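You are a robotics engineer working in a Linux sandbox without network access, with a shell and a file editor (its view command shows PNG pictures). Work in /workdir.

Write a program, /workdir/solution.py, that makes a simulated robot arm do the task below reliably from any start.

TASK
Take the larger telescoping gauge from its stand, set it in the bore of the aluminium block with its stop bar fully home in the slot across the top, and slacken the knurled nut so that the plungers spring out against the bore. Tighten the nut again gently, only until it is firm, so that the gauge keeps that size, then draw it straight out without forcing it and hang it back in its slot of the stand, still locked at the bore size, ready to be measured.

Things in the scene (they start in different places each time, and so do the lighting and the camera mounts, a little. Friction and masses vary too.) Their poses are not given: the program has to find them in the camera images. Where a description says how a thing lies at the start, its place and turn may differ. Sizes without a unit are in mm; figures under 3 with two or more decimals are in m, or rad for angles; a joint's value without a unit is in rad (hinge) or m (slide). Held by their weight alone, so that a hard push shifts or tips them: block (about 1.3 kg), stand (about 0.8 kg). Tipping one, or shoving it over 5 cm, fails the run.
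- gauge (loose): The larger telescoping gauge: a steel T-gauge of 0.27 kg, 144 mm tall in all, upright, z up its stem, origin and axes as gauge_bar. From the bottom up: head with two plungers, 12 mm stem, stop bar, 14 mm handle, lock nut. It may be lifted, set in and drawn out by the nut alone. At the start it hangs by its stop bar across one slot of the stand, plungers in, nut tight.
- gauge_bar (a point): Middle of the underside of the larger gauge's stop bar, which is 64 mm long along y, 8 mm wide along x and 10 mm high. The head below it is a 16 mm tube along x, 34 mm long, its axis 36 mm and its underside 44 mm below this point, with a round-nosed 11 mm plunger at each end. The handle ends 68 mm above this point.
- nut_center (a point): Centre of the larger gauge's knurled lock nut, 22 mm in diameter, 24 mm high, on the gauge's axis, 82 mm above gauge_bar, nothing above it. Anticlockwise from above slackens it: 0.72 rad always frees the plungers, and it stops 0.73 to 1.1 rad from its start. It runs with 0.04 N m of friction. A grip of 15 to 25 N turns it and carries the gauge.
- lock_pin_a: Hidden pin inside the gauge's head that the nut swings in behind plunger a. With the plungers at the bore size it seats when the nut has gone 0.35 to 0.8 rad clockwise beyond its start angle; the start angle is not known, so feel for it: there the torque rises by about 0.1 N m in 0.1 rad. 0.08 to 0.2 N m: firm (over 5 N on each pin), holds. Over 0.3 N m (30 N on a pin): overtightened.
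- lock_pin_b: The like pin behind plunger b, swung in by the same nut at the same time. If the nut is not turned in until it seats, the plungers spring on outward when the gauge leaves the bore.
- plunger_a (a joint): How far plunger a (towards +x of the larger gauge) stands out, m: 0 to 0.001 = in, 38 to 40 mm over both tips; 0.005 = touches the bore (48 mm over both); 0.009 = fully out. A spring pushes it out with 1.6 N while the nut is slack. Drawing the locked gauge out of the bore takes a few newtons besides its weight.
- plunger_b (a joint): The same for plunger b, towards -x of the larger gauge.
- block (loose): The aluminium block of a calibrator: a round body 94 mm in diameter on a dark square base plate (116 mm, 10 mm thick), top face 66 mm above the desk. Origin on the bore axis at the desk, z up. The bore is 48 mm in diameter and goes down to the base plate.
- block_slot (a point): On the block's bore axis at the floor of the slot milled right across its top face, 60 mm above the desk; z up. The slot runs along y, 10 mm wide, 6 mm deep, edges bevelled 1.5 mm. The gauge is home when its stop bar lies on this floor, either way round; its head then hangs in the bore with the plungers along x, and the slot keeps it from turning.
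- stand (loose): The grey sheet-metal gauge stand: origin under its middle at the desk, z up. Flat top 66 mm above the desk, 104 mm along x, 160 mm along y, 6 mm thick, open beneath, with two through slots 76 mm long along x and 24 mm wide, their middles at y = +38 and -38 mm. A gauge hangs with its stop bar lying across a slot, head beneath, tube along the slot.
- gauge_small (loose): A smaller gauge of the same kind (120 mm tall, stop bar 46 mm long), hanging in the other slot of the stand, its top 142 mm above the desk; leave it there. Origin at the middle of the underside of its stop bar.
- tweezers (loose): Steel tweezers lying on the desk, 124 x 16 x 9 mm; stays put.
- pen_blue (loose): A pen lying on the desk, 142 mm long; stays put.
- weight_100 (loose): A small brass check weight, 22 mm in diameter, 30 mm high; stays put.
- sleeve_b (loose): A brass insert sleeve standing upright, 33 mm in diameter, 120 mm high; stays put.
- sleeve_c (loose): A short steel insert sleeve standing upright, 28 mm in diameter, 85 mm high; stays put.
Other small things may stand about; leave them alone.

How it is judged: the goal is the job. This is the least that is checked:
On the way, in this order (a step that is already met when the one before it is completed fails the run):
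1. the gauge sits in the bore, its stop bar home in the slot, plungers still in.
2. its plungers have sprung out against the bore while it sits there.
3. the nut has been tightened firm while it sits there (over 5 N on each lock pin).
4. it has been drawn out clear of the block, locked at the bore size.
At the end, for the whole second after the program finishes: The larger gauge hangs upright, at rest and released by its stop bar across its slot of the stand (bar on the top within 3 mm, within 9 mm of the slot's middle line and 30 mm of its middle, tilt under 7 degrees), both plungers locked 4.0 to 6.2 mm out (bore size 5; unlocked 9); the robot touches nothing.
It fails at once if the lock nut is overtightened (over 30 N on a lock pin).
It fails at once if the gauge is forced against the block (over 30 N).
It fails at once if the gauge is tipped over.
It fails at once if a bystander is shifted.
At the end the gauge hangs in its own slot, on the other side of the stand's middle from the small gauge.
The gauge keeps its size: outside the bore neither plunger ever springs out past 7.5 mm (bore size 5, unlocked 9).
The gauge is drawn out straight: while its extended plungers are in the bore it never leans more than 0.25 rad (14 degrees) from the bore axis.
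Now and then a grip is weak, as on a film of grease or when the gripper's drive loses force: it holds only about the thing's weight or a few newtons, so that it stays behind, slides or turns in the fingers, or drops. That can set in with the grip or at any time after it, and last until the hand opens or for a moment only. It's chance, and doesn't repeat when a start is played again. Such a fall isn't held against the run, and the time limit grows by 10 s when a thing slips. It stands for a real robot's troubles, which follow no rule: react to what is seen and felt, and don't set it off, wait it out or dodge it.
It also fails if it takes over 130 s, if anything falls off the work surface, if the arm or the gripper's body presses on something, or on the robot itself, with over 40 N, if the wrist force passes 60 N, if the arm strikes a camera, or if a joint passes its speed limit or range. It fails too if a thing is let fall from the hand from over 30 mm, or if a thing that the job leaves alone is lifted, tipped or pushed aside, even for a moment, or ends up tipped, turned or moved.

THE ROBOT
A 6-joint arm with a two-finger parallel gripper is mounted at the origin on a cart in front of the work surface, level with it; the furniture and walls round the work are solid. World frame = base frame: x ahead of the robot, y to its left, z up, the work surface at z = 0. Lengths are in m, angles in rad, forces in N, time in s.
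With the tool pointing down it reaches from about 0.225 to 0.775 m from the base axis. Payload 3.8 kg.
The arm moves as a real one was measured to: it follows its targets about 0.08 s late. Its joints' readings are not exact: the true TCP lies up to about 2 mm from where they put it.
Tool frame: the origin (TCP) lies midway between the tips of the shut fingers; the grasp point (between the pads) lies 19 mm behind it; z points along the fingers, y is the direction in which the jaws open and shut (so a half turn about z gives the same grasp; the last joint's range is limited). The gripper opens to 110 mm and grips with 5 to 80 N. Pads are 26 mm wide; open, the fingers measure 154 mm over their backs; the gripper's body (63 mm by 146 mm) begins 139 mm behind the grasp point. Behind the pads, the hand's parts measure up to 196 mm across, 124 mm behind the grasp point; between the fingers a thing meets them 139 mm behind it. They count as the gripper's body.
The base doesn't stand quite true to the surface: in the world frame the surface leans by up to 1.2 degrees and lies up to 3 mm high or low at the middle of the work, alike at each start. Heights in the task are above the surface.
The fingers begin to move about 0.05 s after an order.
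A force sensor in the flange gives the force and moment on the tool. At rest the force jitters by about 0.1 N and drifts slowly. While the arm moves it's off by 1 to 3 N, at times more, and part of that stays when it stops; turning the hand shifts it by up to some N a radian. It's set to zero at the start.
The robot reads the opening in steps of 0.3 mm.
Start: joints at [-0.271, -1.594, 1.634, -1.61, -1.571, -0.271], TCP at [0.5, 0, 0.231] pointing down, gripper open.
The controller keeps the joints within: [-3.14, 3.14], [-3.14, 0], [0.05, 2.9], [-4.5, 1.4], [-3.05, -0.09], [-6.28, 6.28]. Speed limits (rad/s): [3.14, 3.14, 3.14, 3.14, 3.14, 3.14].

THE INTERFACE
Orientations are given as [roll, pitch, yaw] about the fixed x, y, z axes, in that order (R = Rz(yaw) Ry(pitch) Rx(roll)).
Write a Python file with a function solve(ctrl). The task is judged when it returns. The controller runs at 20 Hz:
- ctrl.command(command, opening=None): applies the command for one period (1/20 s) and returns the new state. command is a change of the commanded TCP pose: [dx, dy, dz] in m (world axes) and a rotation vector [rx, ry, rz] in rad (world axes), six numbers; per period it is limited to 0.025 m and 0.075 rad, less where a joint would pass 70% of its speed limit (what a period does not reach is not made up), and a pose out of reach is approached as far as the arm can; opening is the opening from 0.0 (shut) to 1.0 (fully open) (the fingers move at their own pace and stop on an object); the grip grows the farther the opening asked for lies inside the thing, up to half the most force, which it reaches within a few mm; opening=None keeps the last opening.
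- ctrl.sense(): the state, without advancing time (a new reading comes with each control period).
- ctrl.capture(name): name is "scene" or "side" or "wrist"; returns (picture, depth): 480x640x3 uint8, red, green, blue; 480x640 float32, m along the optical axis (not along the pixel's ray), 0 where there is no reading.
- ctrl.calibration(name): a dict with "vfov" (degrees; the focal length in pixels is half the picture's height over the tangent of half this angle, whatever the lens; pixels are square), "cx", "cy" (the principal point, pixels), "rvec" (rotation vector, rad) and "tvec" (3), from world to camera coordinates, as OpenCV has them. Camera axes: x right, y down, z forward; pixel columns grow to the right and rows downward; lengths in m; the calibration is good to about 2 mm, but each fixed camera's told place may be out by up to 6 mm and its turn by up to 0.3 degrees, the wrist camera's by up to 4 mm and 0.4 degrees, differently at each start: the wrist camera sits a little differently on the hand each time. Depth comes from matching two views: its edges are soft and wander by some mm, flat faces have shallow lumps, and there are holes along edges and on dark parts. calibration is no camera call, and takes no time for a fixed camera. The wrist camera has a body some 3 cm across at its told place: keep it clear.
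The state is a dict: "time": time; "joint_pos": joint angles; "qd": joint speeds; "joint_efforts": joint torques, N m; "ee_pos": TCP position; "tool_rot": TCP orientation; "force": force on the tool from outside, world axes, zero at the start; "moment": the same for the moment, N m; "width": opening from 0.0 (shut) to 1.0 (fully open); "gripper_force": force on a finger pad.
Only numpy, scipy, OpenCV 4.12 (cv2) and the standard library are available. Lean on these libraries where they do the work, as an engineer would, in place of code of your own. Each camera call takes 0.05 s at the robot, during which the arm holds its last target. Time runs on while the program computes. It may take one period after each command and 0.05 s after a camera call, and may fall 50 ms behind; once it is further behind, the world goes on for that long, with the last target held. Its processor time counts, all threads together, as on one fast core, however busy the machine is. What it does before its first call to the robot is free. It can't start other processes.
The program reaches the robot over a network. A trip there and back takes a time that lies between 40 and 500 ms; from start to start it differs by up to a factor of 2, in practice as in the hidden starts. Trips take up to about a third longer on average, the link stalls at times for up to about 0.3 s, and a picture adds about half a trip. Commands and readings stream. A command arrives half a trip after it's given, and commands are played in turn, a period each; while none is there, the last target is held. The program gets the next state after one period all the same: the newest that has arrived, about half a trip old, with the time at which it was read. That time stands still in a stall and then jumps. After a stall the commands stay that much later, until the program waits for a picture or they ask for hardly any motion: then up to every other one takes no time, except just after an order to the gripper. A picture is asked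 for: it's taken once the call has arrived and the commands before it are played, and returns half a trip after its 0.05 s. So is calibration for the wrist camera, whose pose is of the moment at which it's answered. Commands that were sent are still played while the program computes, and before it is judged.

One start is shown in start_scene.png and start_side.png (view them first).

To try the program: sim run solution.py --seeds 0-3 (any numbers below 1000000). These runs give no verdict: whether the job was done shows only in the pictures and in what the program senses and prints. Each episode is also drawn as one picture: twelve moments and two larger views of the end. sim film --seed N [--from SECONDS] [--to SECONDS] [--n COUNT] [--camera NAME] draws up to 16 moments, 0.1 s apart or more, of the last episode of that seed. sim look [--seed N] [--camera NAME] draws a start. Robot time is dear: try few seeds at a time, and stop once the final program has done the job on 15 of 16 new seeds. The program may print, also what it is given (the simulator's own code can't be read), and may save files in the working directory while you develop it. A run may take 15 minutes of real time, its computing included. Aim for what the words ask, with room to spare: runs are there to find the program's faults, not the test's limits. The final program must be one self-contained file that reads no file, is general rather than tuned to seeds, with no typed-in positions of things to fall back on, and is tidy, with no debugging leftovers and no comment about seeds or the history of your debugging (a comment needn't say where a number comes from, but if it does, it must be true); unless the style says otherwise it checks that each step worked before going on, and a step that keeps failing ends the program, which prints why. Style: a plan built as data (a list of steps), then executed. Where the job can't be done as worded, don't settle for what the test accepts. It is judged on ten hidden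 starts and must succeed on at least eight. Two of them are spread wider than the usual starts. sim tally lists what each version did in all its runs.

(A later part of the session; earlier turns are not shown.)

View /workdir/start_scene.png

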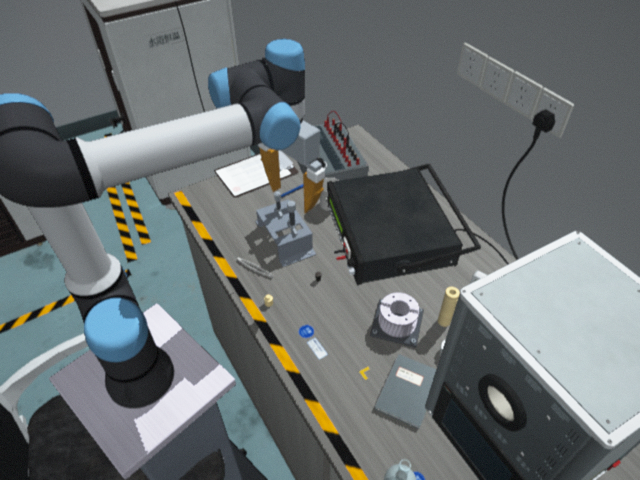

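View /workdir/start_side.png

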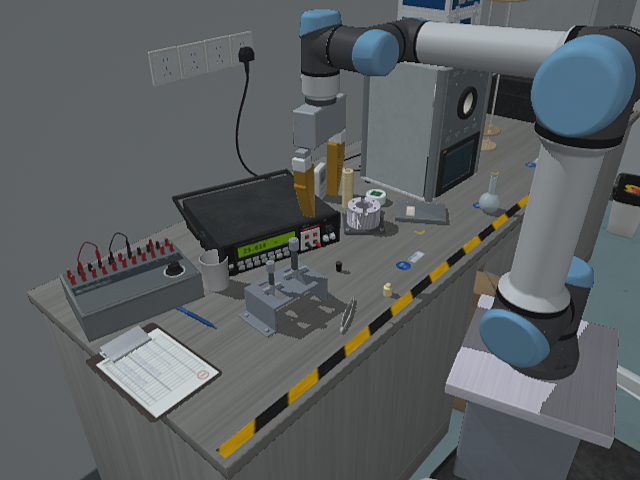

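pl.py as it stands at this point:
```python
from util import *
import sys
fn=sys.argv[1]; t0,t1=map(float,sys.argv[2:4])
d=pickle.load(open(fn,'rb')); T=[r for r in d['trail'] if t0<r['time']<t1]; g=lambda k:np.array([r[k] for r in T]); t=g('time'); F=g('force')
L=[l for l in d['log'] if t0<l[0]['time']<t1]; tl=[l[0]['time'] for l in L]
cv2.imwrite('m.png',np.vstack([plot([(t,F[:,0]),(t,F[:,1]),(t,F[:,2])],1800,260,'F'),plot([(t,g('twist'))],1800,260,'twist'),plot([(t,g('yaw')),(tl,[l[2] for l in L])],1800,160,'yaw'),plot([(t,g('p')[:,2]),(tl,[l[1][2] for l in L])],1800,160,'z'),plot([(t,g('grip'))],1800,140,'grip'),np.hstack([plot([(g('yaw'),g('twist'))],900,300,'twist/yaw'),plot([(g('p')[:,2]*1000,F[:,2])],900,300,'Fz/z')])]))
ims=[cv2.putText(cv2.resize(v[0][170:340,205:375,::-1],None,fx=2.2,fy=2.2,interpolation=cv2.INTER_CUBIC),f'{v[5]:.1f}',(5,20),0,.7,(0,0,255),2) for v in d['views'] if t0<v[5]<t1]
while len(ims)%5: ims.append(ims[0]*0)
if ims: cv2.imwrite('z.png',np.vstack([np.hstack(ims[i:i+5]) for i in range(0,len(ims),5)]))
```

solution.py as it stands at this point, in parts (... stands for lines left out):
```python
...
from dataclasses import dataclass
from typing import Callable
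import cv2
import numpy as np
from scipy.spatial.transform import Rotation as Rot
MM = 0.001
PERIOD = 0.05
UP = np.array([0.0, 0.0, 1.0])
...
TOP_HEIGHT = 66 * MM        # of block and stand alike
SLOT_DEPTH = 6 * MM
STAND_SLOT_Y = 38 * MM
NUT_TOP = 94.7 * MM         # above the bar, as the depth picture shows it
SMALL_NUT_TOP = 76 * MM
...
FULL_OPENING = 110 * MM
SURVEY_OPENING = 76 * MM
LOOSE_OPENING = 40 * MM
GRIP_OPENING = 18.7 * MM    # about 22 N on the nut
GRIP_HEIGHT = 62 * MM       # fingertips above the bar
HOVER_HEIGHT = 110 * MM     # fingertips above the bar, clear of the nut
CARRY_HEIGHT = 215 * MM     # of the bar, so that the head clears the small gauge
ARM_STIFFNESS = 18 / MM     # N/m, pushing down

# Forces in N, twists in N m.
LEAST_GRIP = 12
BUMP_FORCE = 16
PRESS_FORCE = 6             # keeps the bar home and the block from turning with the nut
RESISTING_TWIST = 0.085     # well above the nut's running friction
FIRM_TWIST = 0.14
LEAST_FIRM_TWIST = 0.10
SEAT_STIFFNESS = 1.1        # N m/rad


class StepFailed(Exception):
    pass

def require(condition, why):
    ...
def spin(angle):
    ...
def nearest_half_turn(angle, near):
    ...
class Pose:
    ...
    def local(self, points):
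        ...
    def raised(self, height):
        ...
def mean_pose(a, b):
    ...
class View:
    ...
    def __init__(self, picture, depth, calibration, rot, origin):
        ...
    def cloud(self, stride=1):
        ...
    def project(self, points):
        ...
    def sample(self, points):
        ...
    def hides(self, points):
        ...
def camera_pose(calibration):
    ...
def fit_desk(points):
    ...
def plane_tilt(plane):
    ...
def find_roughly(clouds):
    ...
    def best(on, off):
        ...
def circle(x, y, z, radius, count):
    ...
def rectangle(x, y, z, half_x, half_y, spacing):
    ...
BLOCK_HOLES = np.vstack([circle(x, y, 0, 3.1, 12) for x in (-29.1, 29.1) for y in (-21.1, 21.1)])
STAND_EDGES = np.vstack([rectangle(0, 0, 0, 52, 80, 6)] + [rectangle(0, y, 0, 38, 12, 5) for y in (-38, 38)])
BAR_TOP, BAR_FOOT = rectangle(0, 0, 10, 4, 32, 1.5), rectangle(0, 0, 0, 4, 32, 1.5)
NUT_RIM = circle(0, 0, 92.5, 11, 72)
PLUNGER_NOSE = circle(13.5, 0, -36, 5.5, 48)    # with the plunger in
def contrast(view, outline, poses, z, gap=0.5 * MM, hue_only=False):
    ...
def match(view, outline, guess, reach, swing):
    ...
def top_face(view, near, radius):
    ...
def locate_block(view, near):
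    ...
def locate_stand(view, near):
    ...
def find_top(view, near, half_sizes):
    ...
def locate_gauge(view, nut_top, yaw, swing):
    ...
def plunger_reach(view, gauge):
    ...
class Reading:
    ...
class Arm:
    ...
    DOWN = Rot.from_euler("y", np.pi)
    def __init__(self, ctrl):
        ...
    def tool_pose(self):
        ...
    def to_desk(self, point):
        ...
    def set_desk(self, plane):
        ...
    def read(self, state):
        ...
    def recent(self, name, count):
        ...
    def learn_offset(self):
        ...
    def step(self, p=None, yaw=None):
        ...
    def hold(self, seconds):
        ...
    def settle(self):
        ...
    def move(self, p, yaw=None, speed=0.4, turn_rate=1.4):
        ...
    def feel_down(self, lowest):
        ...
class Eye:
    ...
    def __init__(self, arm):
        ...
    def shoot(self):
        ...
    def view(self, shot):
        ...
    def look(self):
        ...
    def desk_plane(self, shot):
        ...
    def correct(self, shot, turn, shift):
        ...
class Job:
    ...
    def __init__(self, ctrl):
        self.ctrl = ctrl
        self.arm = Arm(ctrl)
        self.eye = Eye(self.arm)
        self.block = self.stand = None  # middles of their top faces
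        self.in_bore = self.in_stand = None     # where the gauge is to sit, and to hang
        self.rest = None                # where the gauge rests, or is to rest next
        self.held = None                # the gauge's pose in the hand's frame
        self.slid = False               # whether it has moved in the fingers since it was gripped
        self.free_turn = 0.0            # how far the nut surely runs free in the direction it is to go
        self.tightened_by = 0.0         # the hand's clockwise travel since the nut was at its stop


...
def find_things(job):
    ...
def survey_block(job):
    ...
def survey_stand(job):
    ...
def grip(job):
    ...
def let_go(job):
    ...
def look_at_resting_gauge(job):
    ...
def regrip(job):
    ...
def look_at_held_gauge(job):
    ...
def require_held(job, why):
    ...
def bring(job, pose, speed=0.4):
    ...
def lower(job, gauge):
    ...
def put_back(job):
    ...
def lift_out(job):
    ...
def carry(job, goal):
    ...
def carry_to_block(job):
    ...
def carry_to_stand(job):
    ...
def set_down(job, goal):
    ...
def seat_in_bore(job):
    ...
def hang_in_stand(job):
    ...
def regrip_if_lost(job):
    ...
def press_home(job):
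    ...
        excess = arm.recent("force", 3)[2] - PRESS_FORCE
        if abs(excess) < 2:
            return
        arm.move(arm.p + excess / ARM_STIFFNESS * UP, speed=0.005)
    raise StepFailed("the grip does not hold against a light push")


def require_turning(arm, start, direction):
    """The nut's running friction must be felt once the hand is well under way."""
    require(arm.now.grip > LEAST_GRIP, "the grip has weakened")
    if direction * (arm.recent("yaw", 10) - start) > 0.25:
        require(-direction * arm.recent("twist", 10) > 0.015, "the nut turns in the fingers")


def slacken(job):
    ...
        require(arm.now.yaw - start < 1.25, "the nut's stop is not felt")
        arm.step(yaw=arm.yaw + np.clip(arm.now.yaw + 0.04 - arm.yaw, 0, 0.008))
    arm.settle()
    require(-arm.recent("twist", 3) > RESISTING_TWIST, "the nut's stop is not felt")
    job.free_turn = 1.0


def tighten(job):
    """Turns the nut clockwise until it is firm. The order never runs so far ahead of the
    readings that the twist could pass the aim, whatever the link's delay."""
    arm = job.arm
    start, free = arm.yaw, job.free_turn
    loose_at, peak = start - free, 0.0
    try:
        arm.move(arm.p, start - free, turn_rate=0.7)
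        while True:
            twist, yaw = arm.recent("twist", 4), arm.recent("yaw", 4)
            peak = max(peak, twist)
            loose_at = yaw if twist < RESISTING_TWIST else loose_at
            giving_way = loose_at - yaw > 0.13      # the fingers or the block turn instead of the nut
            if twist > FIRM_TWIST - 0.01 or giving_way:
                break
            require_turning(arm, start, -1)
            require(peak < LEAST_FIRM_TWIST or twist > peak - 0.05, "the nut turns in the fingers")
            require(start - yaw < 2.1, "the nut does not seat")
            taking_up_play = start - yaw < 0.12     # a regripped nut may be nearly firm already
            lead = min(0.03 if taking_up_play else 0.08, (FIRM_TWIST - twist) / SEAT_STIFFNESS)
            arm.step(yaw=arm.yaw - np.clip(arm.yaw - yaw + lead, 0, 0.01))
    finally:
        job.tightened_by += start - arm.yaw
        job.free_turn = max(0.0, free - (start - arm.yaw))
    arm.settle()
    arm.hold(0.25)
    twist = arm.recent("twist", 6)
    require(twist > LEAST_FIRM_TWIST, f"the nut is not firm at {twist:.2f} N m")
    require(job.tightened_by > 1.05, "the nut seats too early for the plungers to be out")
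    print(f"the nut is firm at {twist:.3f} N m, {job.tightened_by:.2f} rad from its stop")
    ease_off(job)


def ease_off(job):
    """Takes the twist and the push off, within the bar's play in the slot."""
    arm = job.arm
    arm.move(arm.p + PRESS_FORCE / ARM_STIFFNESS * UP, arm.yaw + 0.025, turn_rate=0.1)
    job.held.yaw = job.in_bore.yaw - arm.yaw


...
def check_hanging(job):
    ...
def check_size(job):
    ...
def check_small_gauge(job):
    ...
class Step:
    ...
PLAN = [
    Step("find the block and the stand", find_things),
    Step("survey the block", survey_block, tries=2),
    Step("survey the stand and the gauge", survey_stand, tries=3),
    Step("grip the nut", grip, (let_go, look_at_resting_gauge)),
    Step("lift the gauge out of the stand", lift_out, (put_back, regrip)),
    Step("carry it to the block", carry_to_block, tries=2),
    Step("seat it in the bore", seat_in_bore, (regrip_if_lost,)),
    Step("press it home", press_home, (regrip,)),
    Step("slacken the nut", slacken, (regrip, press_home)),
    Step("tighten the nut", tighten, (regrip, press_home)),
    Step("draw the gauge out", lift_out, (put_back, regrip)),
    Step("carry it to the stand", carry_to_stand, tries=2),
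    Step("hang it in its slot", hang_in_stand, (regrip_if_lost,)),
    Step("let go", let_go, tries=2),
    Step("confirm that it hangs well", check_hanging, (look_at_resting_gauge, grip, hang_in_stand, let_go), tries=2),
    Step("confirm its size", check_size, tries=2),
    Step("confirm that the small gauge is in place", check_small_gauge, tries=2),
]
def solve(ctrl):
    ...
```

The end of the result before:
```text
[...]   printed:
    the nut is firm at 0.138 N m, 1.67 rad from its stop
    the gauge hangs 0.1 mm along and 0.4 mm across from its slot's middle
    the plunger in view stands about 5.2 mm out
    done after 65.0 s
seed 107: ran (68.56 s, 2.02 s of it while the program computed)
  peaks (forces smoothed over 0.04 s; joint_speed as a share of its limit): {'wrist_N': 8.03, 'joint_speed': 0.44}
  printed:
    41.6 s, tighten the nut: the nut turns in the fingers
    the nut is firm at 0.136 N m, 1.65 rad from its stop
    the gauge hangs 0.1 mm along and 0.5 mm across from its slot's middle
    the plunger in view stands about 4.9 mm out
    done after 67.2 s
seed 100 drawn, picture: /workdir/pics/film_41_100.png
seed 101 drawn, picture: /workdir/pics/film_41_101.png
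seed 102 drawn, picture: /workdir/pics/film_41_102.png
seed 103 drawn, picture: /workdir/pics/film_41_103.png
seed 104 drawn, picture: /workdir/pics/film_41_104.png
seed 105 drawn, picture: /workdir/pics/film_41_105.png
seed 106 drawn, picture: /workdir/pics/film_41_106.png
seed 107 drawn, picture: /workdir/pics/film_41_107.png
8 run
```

```bash
cd /workdir; cat solution.py rec.py > dev.py; sim run dev.py --seeds 107 | tee o.txt; python3 pl.py $(grep -o 'data/r_.*pkl' o.txt) 17 62
cat > t7.py <<'E'
import pickle,glob,numpy as np
for fn in sorted(glob.glob('data/r_218[2-9]*')+glob.glob('data/r_2[2-9]*')+glob.glob('data/r_219*')):
    T=pickle.load(open(fn,'rb'))['trail']; t=np.array([r['time'] for r in T]); y=np.array([r['yaw'] for r in T]); m=np.array([r['twist'] for r in T]); z=np.array([r['p'][2] for r in T]); g=np.array([r['grip'] for r in T])
    i=y.copy(); ok=(z<.124)&(g>10)&(t>25)
    if ok.sum()<50: continue
    k=np.where(ok)[0]; top=k[y[k].argmax()]; y0=y[k[0]]
    a=ok&(t<t[top])&(y>y0+.1)&(y<y[top]-.08); c=ok&(t>t[top])&(y<y[top]-.1)&(y>y[top]-1.45)&(t<t[top]+8)
    sm=np.convolve(m[c],np.ones(10)/10,'valid')
    print(fn[-11:],'acw %.3f cw %.3f  cw10 min %.3f max %.3f'%(m[a].mean(),m[c].mean(),sm.min(),sm.max()),'free after %.3f'%m[(t>t[k[-1]]+.5)&(t<t[k[-1]]+2.5)].mean())
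E
python3 t7.py
```

View /workdir/m.png

```text
seed 107: ran (67.69 s, 1.9 s of it while the program computed)
  peaks (forces smoothed over 0.04 s; joint_speed as a share of its limit): {'wrist_N': 7.97, 'joint_speed': 0.44}
  printed:
    block [ 0.4402 -0.2828  0.0595] 0.42 stand [0.458  0.1003 0.0649] 0.15 gauge [-10.8 -39.1   0. ] -0.121
    40.7 s, tighten the nut: the nut turns in the fingers
    the nut is firm at 0.138 N m, 1.66 rad from its stop
    the gauge hangs -0.4 mm along and 0.3 mm across from its slot's middle
    the plunger in view stands about 5.0 mm out
    find_things@1.6 survey_block@8.6 survey_stand@17.4 grip@19.6 lift_out@22.9 carry_to_block@24.2 seat_in_bore@31.3 press_home@32.1 slacken@37.6 tighten@52.8 lift_out@56.0 carry_to_stand@57.4 hang_in_stand@62.2 let_go@63.5 check_hanging@64.7 check_size@65.5 check_small_gauge@66.2
    done after 66.2 s
    /workdir/data/r_2200211.pkl
seed 107 drawn, picture: /workdir/pics/film_42_107.png
1 run
2182206.pkl acw -0.039 cw 0.043  cw10 min 0.037 max 0.049 free after 0.001
2182241.pkl acw -0.037 cw 0.045  cw10 min 0.036 max 0.054 free after 0.001
2182290.pkl acw -0.037 cw 0.043  cw10 min 0.035 max 0.049 free after 0.002
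2182369.pkl acw -0.042 cw 0.038  cw10 min 0.032 max 0.043 free after -0.000
2185238.pkl acw -0.046 cw 0.035  cw10 min 0.015 max 0.055 free after -0.001
2185288.pkl acw -0.043 cw 0.046  cw10 min 0.040 max 0.051 free after 0.003
2185292.pkl acw -0.038 cw 0.035  cw10 min 0.017 max 0.056 free after -0.003
2185450.pkl acw -0.043 cw 0.033  cw10 min 0.017 max 0.042 free after -0.001
2186953.pkl acw -0.043 cw 0.042  cw10 min 0.033 max 0.055 free after -0.008
2186967.pkl acw -0.035 cw 0.042  cw10 min 0.029 max 0.054 free after 0.009
2187022.pkl acw -0.039 cw 0.043  cw10 min 0.030 max 0.052 free after -0.000
2187182.pkl acw -0.048 cw 0.032  cw10 min 0.020 max 0.047 free after 0.001
2189442.pkl acw -0.039 cw 0.042  cw10 min 0.028 max 0.054 free after 0.003
2189587.pkl acw -0.047 cw 0.043  cw10 min 0.023 max 0.068 free after 0.005
2189814.pkl acw -0.041 cw 0.034  cw10 min 0.025 max 0.045 free after 0.007
2191796.pkl acw -0.029 cw 0.044  cw10 min 0.026 max 0.057 free after -0.010
2191851.pkl acw -0.043 cw 0.041  cw10 min 0.031 max 0.054 free after 0.009
2191953.pkl acw -0.039 cw 0.040  cw10 min 0.032 max 0.045 free after -0.003
2192078.pkl acw -0.041 cw 0.041  cw10 min 0.034 max 0.044 free after -0.002
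2194412.pkl acw -0.051 cw 0.043  cw10 min 0.029 max 0.067 free after 0.004
2194431.pkl acw -0.042 cw 0.041  cw10 min 0.032 max 0.046 free after 0.010
2194446.pkl acw -0.041 cw 0.039  cw10 min 0.033 max 0.046 free after 0.003
2200211.pkl acw -0.048 cw 0.024  cw10 min -0.016 max 0.054 free after -0.002
```

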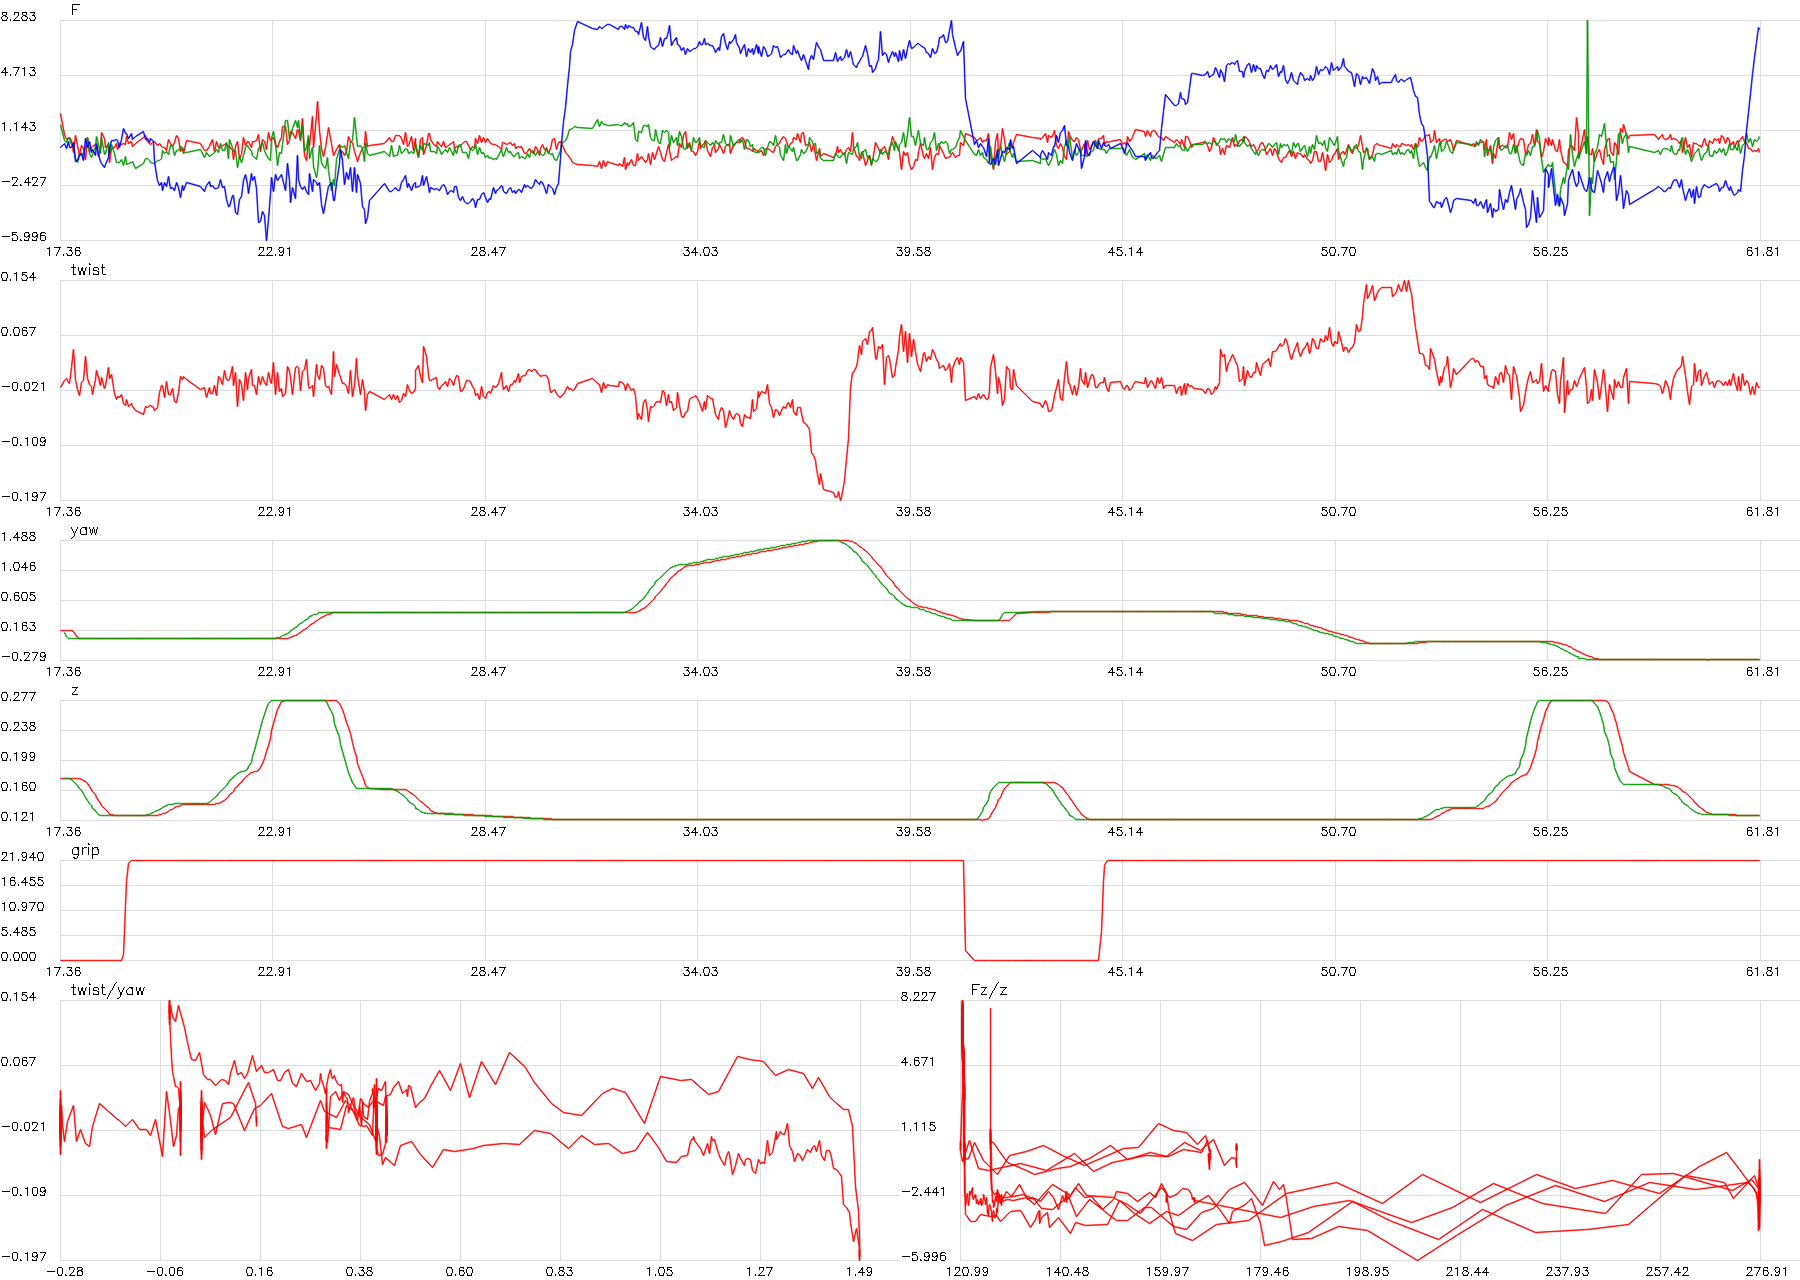

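```bash
cd /workdir; python3 - <<'E'
s=open('solution.py').read()
def rep(a,b):
    global s
    assert s.count(a)==1,a
    s=s.replace(a,b)
a=s.index("def require_turning"); b=s.index("def ease_off")
s=s[:a]+'''def require_turning(arm, direction):
    """A nut that spins in the fingers shows no running friction, and the push on it fades too."""
    require(arm.now.grip > LEAST_GRIP, "the grip has weakened")
    require(-direction * arm.recent("twist", 10) > 0.02 or arm.recent("force", 10)[2] > 2,
            "the nut turns in the fingers")


def twist_at_rest(arm):
    arm.settle()
    arm.hold(0.2)
    return arm.recent("twist", 5)


def slacken(job):
    """Turns the nut anticlockwise until its stop is felt, which proves that the plungers are free."""
    arm = job.arm
    start, free, job.free_turn = arm.yaw, job.free_turn, 0.0
    arm.move(arm.p, start + free, turn_rate=0.7)
    while not (-arm.recent("twist", 2) > RESISTING_TWIST and -twist_at_rest(arm) > RESISTING_TWIST):
        require_turning(arm, 1)
        require(arm.now.yaw - start < 1.25, "the nut's stop is not felt")
        arm.step(yaw=arm.yaw + np.clip(arm.now.yaw + 0.04 - arm.yaw, 0, 0.008))
    job.free_turn = 1.0


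def feel_for_seat(arm):
    """Turns clockwise to the firm twist, and returns the twist at rest. The order runs no farther ahead
    of the readings than the twist has room to rise, whatever the link's delay."""
    start = loose_at = arm.yaw
    peak = 0.0
    while True:
        twist, yaw = arm.recent("twist", 4), arm.recent("yaw", 4)
        loose_at = yaw if twist < RESISTING_TWIST else min(loose_at, start)
        giving_way = loose_at - yaw > 0.13      # the fingers or the block turn instead of the nut
        if twist > FIRM_TWIST - 0.01 or giving_way:
            twist = twist_at_rest(arm)
            if twist > FIRM_TWIST - 0.015 or giving_way:
                return twist
        peak = max(peak, twist)
        require_turning(arm, -1)
        require(peak < RESISTING_TWIST or twist > peak - 0.06, "the nut turns in the fingers")
        yield_room = (FIRM_TWIST - twist) / SEAT_STIFFNESS
        require(start - yaw < 2.1, "the nut does not seat")


'''+s[b:]
a=s.index("def feel_for_seat"); b=s.index("def ease_off")
s=s[:a]+'''def tighten(job):
    """Turns the nut clockwise until it is firm. The order runs no farther ahead of the
    readings than the twist has room to rise, whatever the link's delay."""
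    arm = job.arm
    start, free = arm.yaw, job.free_turn
    loose_at, peak = start - free, 0.0
    try:
        arm.move(arm.p, start - free, turn_rate=0.7)
        while True:
            twist, yaw = arm.recent("twist", 4), arm.recent("yaw", 4)
            loose_at = yaw if twist < RESISTING_TWIST else loose_at
            giving_way = loose_at - yaw > 0.13      # the fingers or the block turn instead of the nut
            if twist > FIRM_TWIST - 0.01 or giving_way:
                twist = twist_at_rest(arm)
                if twist > FIRM_TWIST - 0.015 or giving_way:
                    break
            peak = max(peak, twist)
            require_turning(arm, -1)
            require(peak < RESISTING_TWIST or twist > peak - 0.06, "the nut turns in the fingers")
            require(start - yaw < 2.1, "the nut does not seat")
            taking_up_play = start - yaw < 0.12     # a regripped nut may be nearly firm already
            lead = min(0.03 if taking_up_play else 0.08, (FIRM_TWIST - twist) / SEAT_STIFFNESS)
            arm.step(yaw=arm.yaw - np.clip(arm.yaw - yaw + lead, 0, 0.01))
    finally:
        job.tightened_by += start - arm.yaw
        job.free_turn = max(0.0, free - (start - arm.yaw))
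    require(twist > LEAST_FIRM_TWIST, f"the nut is not firm at {twist:.2f} N m")
    require(job.tightened_by > 1.05, "the nut seats too early for the plungers to be out")
    print(f"the nut is firm at {twist:.3f} N m, {job.tightened_by:.2f} rad from its stop")
    ease_off(job)


'''+s[b:]
rep("RESISTING_TWIST = 0.085     #","RESISTING_TWIST = 0.095     #")
rep("LEAST_FIRM_TWIST = 0.10","LEAST_FIRM_TWIST = 0.11")
rep("""        self.in_bore = self.in_stand = None     # where the gauge is to sit, and to hang
""","""        self.in_bore = None             # where the gauge is to sit
        self.in_stand = None            # where it is to hang
""")
open('solution.py','w').write(s)
E
cat solution.py rec.py > dev.py; sim run dev.py --seeds 107 | grep -v drawn
. ./inj.sh; inj "[(8,0.3,21.6,99,1),(9,6.3,21.3,.6,1)]" 32-33 | grep -v drawn
```

```text
seed 107: ran (60.48 s, 1.63 s of it while the program computed)
  peaks (forces smoothed over 0.04 s; joint_speed as a share of its limit): {'wrist_N': 8.04, 'joint_speed': 0.44}
  printed:
    block [ 0.4402 -0.2828  0.0595] 0.42 stand [0.458  0.1003 0.0648] 0.15 gauge [-10.8 -39.7  -0. ] -0.123
    the nut is firm at 0.127 N m, 1.68 rad from its stop
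    the gauge hangs 0.1 mm along and 0.6 mm across from its slot's middle
    the plunger in view stands about 4.9 mm out
    find_things@1.6 survey_block@8.4 survey_stand@16.9 grip@19.2 lift_out@22.5 carry_to_block@23.9 seat_in_bore@31.0 press_home@31.8 slacken@37.4 tighten@44.9 lift_out@48.4 carry_to_stand@49.7 hang_in_stand@54.7 let_go@56.0 check_hanging@57.4 check_size@58.2 check_small_gauge@59.0
    done after 59.0 s
    /workdir/data/r_2201754.pkl
1 run
seed 32: ran (78.58 s, 1.72 s of it while the program computed)
  peaks (forces smoothed over 0.04 s; joint_speed as a share of its limit): {'wrist_N': 7.23, 'joint_speed': 0.44}
  printed:
    FAULT (9, 6.3, 21.3, 0.6, 1)
    51.3 s, tighten the nut: the nut turns in the fingers
    the nut is firm at 0.154 N m, 1.75 rad from its stop
    the gauge hangs -0.1 mm along and -0.7 mm across from its slot's middle
    the plunger in view stands about 4.8 mm out
    find_things@2.2 survey_block@9.5 survey_stand@18.7 grip@21.1 lift_out@24.6 carry_to_block@26.4 seat_in_bore@35.0 press_home@35.8 slacken@44.1 tighten@61.5 lift_out@65.1 carry_to_stand@66.9 hang_in_stand@72.8 let_go@74.2 check_hanging@75.1 check_size@76.1 check_small_gauge@77.0
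    done after 77.0 s
    /workdir/data/r_2203166.pkl
seed 33: ran (76.38 s, 1.91 s of it while the program computed)
  peaks (forces smoothed over 0.04 s; joint_speed as a share of its limit): {'wrist_N': 8.2, 'joint_speed': 0.44}
  printed:
    FAULT (8, 0.3, 21.6, 99, 1)
    34.5 s, slacken the nut: the nut turns in the fingers
    the nut is firm at 0.139 N m, 1.67 rad from its stop
    the gauge hangs -0.2 mm along and 0.2 mm across from its slot's middle
    the plunger in view stands about 5.0 mm out
    find_things@1.7 survey_block@8.7 survey_stand@17.4 grip@19.7 lift_out@23.0 carry_to_block@25.0 seat_in_bore@32.2 press_home@33.0 slacken@53.0 tighten@60.6 lift_out@64.0 carry_to_stand@66.0 hang_in_stand@70.8 let_go@72.0 check_hanging@73.3 check_size@74.1 check_small_gauge@74.8
    done after 74.8 s
    /workdir/data/r_2203108.pkl
2 run
```

```bash
cd /workdir; sim run solution.py --seeds 200-207 | tee f1.txt | grep -v -e drawn -e printed
```

```text
seed 200: ran (60.03 s, 1.7 s of it while the program computed)
  peaks (forces smoothed over 0.04 s; joint_speed as a share of its limit): {'wrist_N': 7.65, 'joint_speed': 0.44}
    the nut is firm at 0.159 N m, 1.66 rad from its stop
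    the gauge hangs 0.1 mm along and -0.5 mm across from its slot's middle
    the plunger in view stands about 5.0 mm out
    done after 58.6 s
seed 201: ran (65.11 s, 1.83 s of it while the program computed)
  peaks (forces smoothed over 0.04 s; joint_speed as a share of its limit): {'wrist_N': 8.96, 'joint_speed': 0.58}
    the nut is firm at 0.139 N m, 1.67 rad from its stop
    the gauge hangs -0.0 mm along and 0.7 mm across from its slot's middle
    the plunger in view stands about 4.9 mm out
    done after 63.7 s
seed 202: ran (61.96 s, 1.61 s of it while the program computed)
  peaks (forces smoothed over 0.04 s; joint_speed as a share of its limit): {'wrist_N': 9.12, 'joint_speed': 0.44}
    the nut is firm at 0.132 N m, 1.67 rad from its stop
    the gauge hangs -0.2 mm along and -0.5 mm across from its slot's middle
    the plunger in view stands about 5.1 mm out
    done after 60.5 s
seed 203: ran (70.61 s, 1.54 s of it while the program computed)
  peaks (forces smoothed over 0.04 s; joint_speed as a share of its limit): {'wrist_N': 5.9, 'joint_speed': 0.44}
    the nut is firm at 0.132 N m, 1.66 rad from its stop
    the gauge hangs -0.1 mm along and 0.3 mm across from its slot's middle
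    the plunger in view stands about 5.0 mm out
    done after 69.2 s
seed 204: ran (72.3 s, 1.63 s of it while the program computed)
  peaks (forces smoothed over 0.04 s; joint_speed as a share of its limit): {'wrist_N': 8.36, 'joint_speed': 0.44}
    the nut is firm at 0.152 N m, 1.67 rad from its stop
    the gauge hangs -0.0 mm along and 0.4 mm across from its slot's middle
    the plunger in view stands about 5.0 mm out
    done after 70.8 s
seed 205: ran (69.17 s, 1.26 s of it while the program computed)
  peaks (forces smoothed over 0.04 s; joint_speed as a share of its limit): {'wrist_N': 8.95, 'joint_speed': 0.44}
    the nut is firm at 0.149 N m, 1.66 rad from its stop
    the gauge hangs 0.0 mm along and -0.4 mm across from its slot's middle
    the plunger in view stands about 5.2 mm out
    done after 67.7 s
seed 206: ran (67.01 s, 1.43 s of it while the program computed)
  peaks (forces smoothed over 0.04 s; joint_speed as a share of its limit): {'wrist_N': 8.14, 'joint_speed': 0.44}
    the nut is firm at 0.155 N m, 1.68 rad from its stop
    the gauge hangs 0.0 mm along and 0.1 mm across from its slot's middle
    the plunger in view stands about 4.9 mm out
    done after 65.5 s
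seed 207: ran (62.8 s, 1.41 s of it while the program computed)
  peaks (forces smoothed over 0.04 s; joint_speed as a share of its limit): {'wrist_N': 8.64, 'joint_speed': 0.49}
    the nut is firm at 0.142 N m, 1.66 rad from its stop
    the gauge hangs -0.0 mm along and -0.4 mm across from its slot's middle
    the plunger in view stands about 5.0 mm out
    done after 61.4 s
8 run
```

```bash
cd /workdir; sim run solution.py --seeds 208-215 | tee f2.txt | grep -v -e drawn -e printed; python3 -c "
import cv2,numpy as np,re
F=re.findall(r'/workdir/pics/\S+png',open('f1.txt').read()+open('f2.txt').read())
I=[cv2.imread(f)[675:] for f in F]; I=[np.hstack([i[110:330,150:450],i[150:370,700:1060]]) for i in I]
while len(I)%3: I.append(I[0]*0)
cv2.imwrite('m.png',np.vstack([np.hstack(I[i:i+3]) for i in range(0,len(I),3)]))"
```

View /workdir/m.png

```text
seed 208: ran (63.09 s, 1.66 s of it while the program computed)
  peaks (forces smoothed over 0.04 s; joint_speed as a share of its limit): {'wrist_N': 8.02, 'joint_speed': 0.44}
    the nut is firm at 0.146 N m, 1.69 rad from its stop
    the gauge hangs -0.2 mm along and 0.1 mm across from its slot's middle
    the plunger in view stands about 5.0 mm out
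    done after 61.6 s
seed 209: ran (71.5 s, 1.51 s of it while the program computed)
  peaks (forces smoothed over 0.04 s; joint_speed as a share of its limit): {'wrist_N': 8.08, 'joint_speed': 0.44}
    the nut is firm at 0.135 N m, 1.66 rad from its stop
    the gauge hangs -0.1 mm along and -0.1 mm across from its slot's middle
    the plunger in view stands about 5.0 mm out
    done after 70.0 s
seed 210: ran (69.78 s, 1.27 s of it while the program computed)
  peaks (forces smoothed over 0.04 s; joint_speed as a share of its limit): {'wrist_N': 9.03, 'joint_speed': 0.47}
    the nut is firm at 0.150 N m, 1.66 rad from its stop
    the gauge hangs -0.1 mm along and -0.2 mm across from its slot's middle
    the plunger in view stands about 5.2 mm out
    done after 68.3 s
seed 211: ran (64.66 s, 1.28 s of it while the program computed)
  peaks (forces smoothed over 0.04 s; joint_speed as a share of its limit): {'wrist_N': 8.03, 'joint_speed': 0.44}
    the nut is firm at 0.135 N m, 1.67 rad from its stop
    the gauge hangs -0.1 mm along and -0.7 mm across from its slot's middle
    the plunger in view stands about 5.1 mm out
    done after 63.2 s
seed 212: ran (58.64 s, 1.53 s of it while the program computed)
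  peaks (forces smoothed over 0.04 s; joint_speed as a share of its limit): {'wrist_N': 8.85, 'joint_speed': 0.5}
    the nut is firm at 0.134 N m, 1.66 rad from its stop
    the gauge hangs -0.0 mm along and 0.1 mm across from its slot's middle
    the plunger in view stands about 5.3 mm out
    done after 57.2 s
seed 213: ran (61.34 s, 1.24 s of it while the program computed)
  peaks (forces smoothed over 0.04 s; joint_speed as a share of its limit): {'wrist_N': 8.77, 'joint_speed': 0.44}
    the nut is firm at 0.132 N m, 1.66 rad from its stop
    the gauge hangs -0.1 mm along and -1.0 mm across from its slot's middle
    the plunger in view stands about 5.2 mm out
    done after 59.9 s
seed 214: ran (70.65 s, 1.29 s of it while the program computed)
  peaks (forces smoothed over 0.04 s; joint_speed as a share of its limit): {'wrist_N': 8.24, 'joint_speed': 0.61}
    the nut is firm at 0.143 N m, 1.66 rad from its stop
    the gauge hangs 0.0 mm along and -0.7 mm across from its slot's middle
    the plunger in view stands about 5.1 mm out
    done after 69.2 s
seed 215: ran (63.83 s, 1.36 s of it while the program computed)
  peaks (forces smoothed over 0.04 s; joint_speed as a share of its limit): {'wrist_N': 7.66, 'joint_speed': 0.48}
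    the nut is firm at 0.135 N m, 1.67 rad from its stop
    the gauge hangs 0.2 mm along and -0.7 mm across from its slot's middle
    the plunger in view stands about 5.1 mm out
    done after 62.4 s
8 run
```

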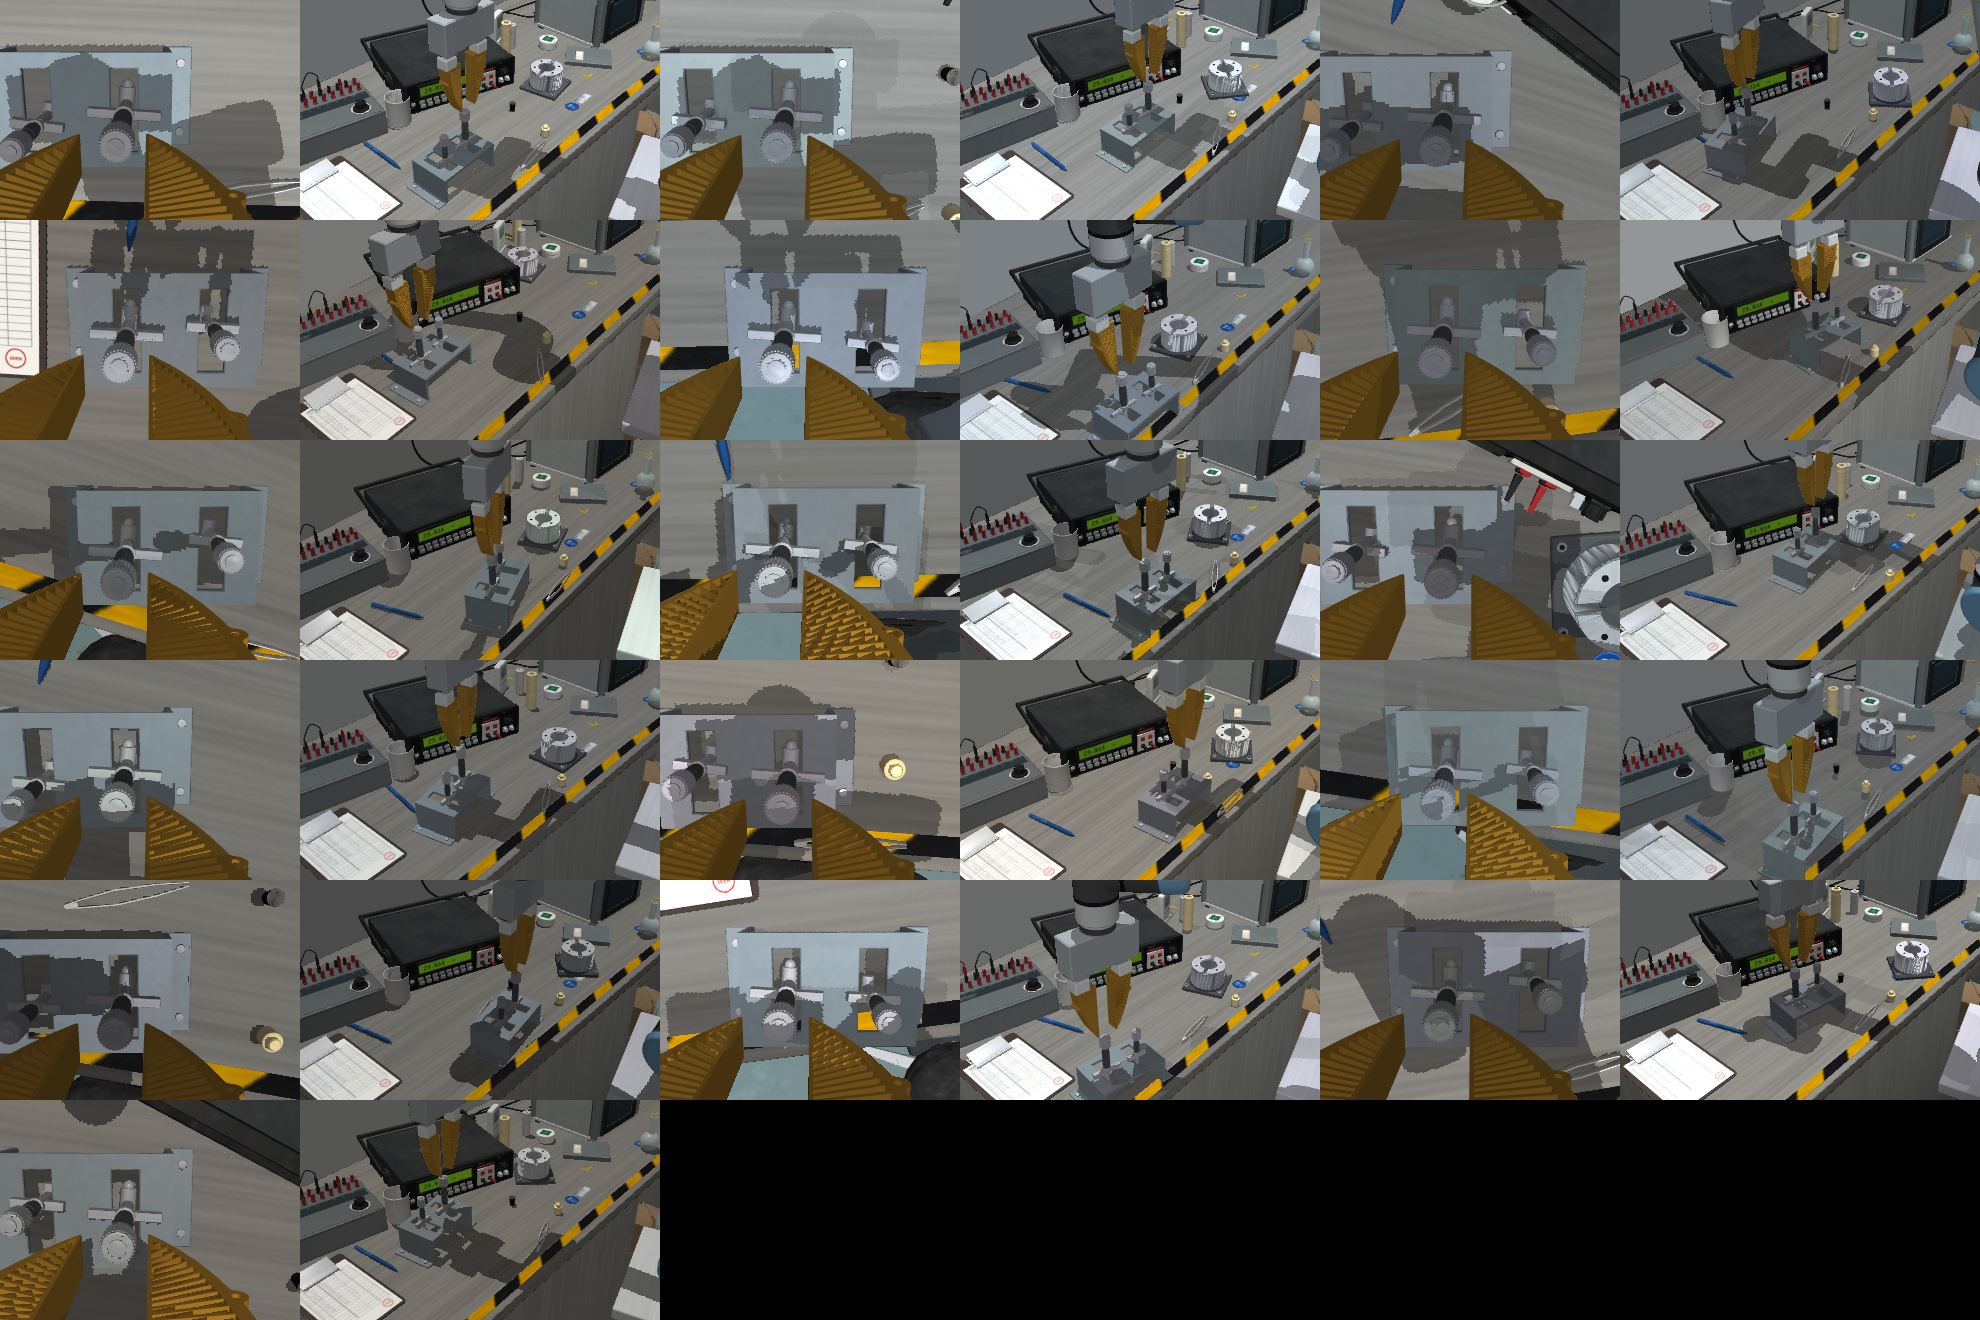

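```bash
cd /workdir; sim tally; mkdir -p scratch; mv probe*.py t[0-9].py v1.py pl.py util.py base.py core.py arm.py exp.py rec.py inj.* dev.py data lock *.txt m*.png z*.png shut*.png scratch/; rm -rf __pycache__; ls; grep -n -i -E "seed|open\(|pickle|debug" solution.py; sed -n 1,50p solution.py
```

```text
versions 1-1: 3 runs
version 2, probe1.py: 4 runs, on seeds 0-3; peak wrist force 2 N, highest fall 0 mm, largest shift of a thing to be left alone 0 mm
version 3, probe2.py: 2 runs, on seeds 0-1; peak wrist force 10 N, highest fall 1 mm, largest shift of a thing to be left alone 124 mm
version 4, dev.py: 4 runs, on seeds 1-4; peak wrist force 9 N, highest fall 0 mm, largest shift of a thing to be left alone 0 mm
version 5, dev.py: 8 runs, on seeds 10-17; peak wrist force 9 N, highest fall 0 mm, largest shift of a thing to be left alone 0 mm
version 6, dev.py: 4 runs, on seeds 20-23; peak wrist force 9 N, highest fall 123 mm, largest shift of a thing to be left alone 35 mm
version 7, dev.py: 4 runs, on seeds 24-27; peak wrist force 9 N, highest fall 0 mm, largest shift of a thing to be left alone 0 mm
version 8, dev.py: 4 runs, on seeds 28-31; peak wrist force 9 N, highest fall 89 mm, largest shift of a thing to be left alone 1 mm
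version 9, solution.py: 8 runs, on seeds 100-107; peak wrist force 9 N, highest fall 0 mm, largest shift of a thing to be left alone 0 mm
version 10, dev.py: 1 runs, on seeds 107; peak wrist force 8 N, highest fall 0 mm, largest shift of a thing to be left alone 0 mm
version 11, dev.py: 1 runs, on seeds 107; peak wrist force 8 N, highest fall 0 mm, largest shift of a thing to be left alone 0 mm
version 12, dev.py: 2 runs, on seeds 32-33; peak wrist force 8 N, highest fall 0 mm, largest shift of a thing to be left alone 0 mm
version 13, solution.py as it stands: 16 runs, on seeds 200-215; peak wrist force 9 N, highest fall 0 mm, largest shift of a thing to be left alone 0 mm
pics
scratch
solution.py
start_scene.png
start_side.png
"""Sets the larger telescoping gauge to the block's bore and hangs it back in its stand.

The job is the list PLAN at the end of this file. Each step checks its own result and
raises StepFailed if that is wrong; the step's recovery is then run and it is tried again.
Places are in the desk's frame (z = height above the desk), in metres.
"""
from dataclasses import dataclass
from typing import Callable

import cv2
import numpy as np
from scipy.spatial.transform import Rotation as Rot

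MM = 0.001
PERIOD = 0.05
UP = np.array([0.0, 0.0, 1.0])

# The things. A gauge's place is the middle of the underside of its stop bar.
TOP_HEIGHT = 66 * MM        # of block and stand alike
SLOT_DEPTH = 6 * MM
STAND_SLOT_Y = 38 * MM
NUT_TOP = 94.7 * MM         # above the bar, as the depth picture shows it
SMALL_NUT_TOP = 76 * MM

# The hand.
FULL_OPENING = 110 * MM
SURVEY_OPENING = 76 * MM
LOOSE_OPENING = 40 * MM
GRIP_OPENING = 18.7 * MM    # about 22 N on the nut
GRIP_HEIGHT = 62 * MM       # fingertips above the bar
HOVER_HEIGHT = 110 * MM     # fingertips above the bar, clear of the nut
CARRY_HEIGHT = 215 * MM     # of the bar, so that the head clears the small gauge
ARM_STIFFNESS = 18 / MM     # N/m, pushing down

# Forces in N, twists in N m.
LEAST_GRIP = 12
BUMP_FORCE = 16
PRESS_FORCE = 6             # keeps the bar home and the block from turning with the nut
RESISTING_TWIST = 0.095     # well above the nut's running friction
FIRM_TWIST = 0.14
LEAST_FIRM_TWIST = 0.11
SEAT_STIFFNESS = 1.1        # N m/rad


class StepFailed(Exception):
    pass


def require(condition, why):
    if not condition:
```

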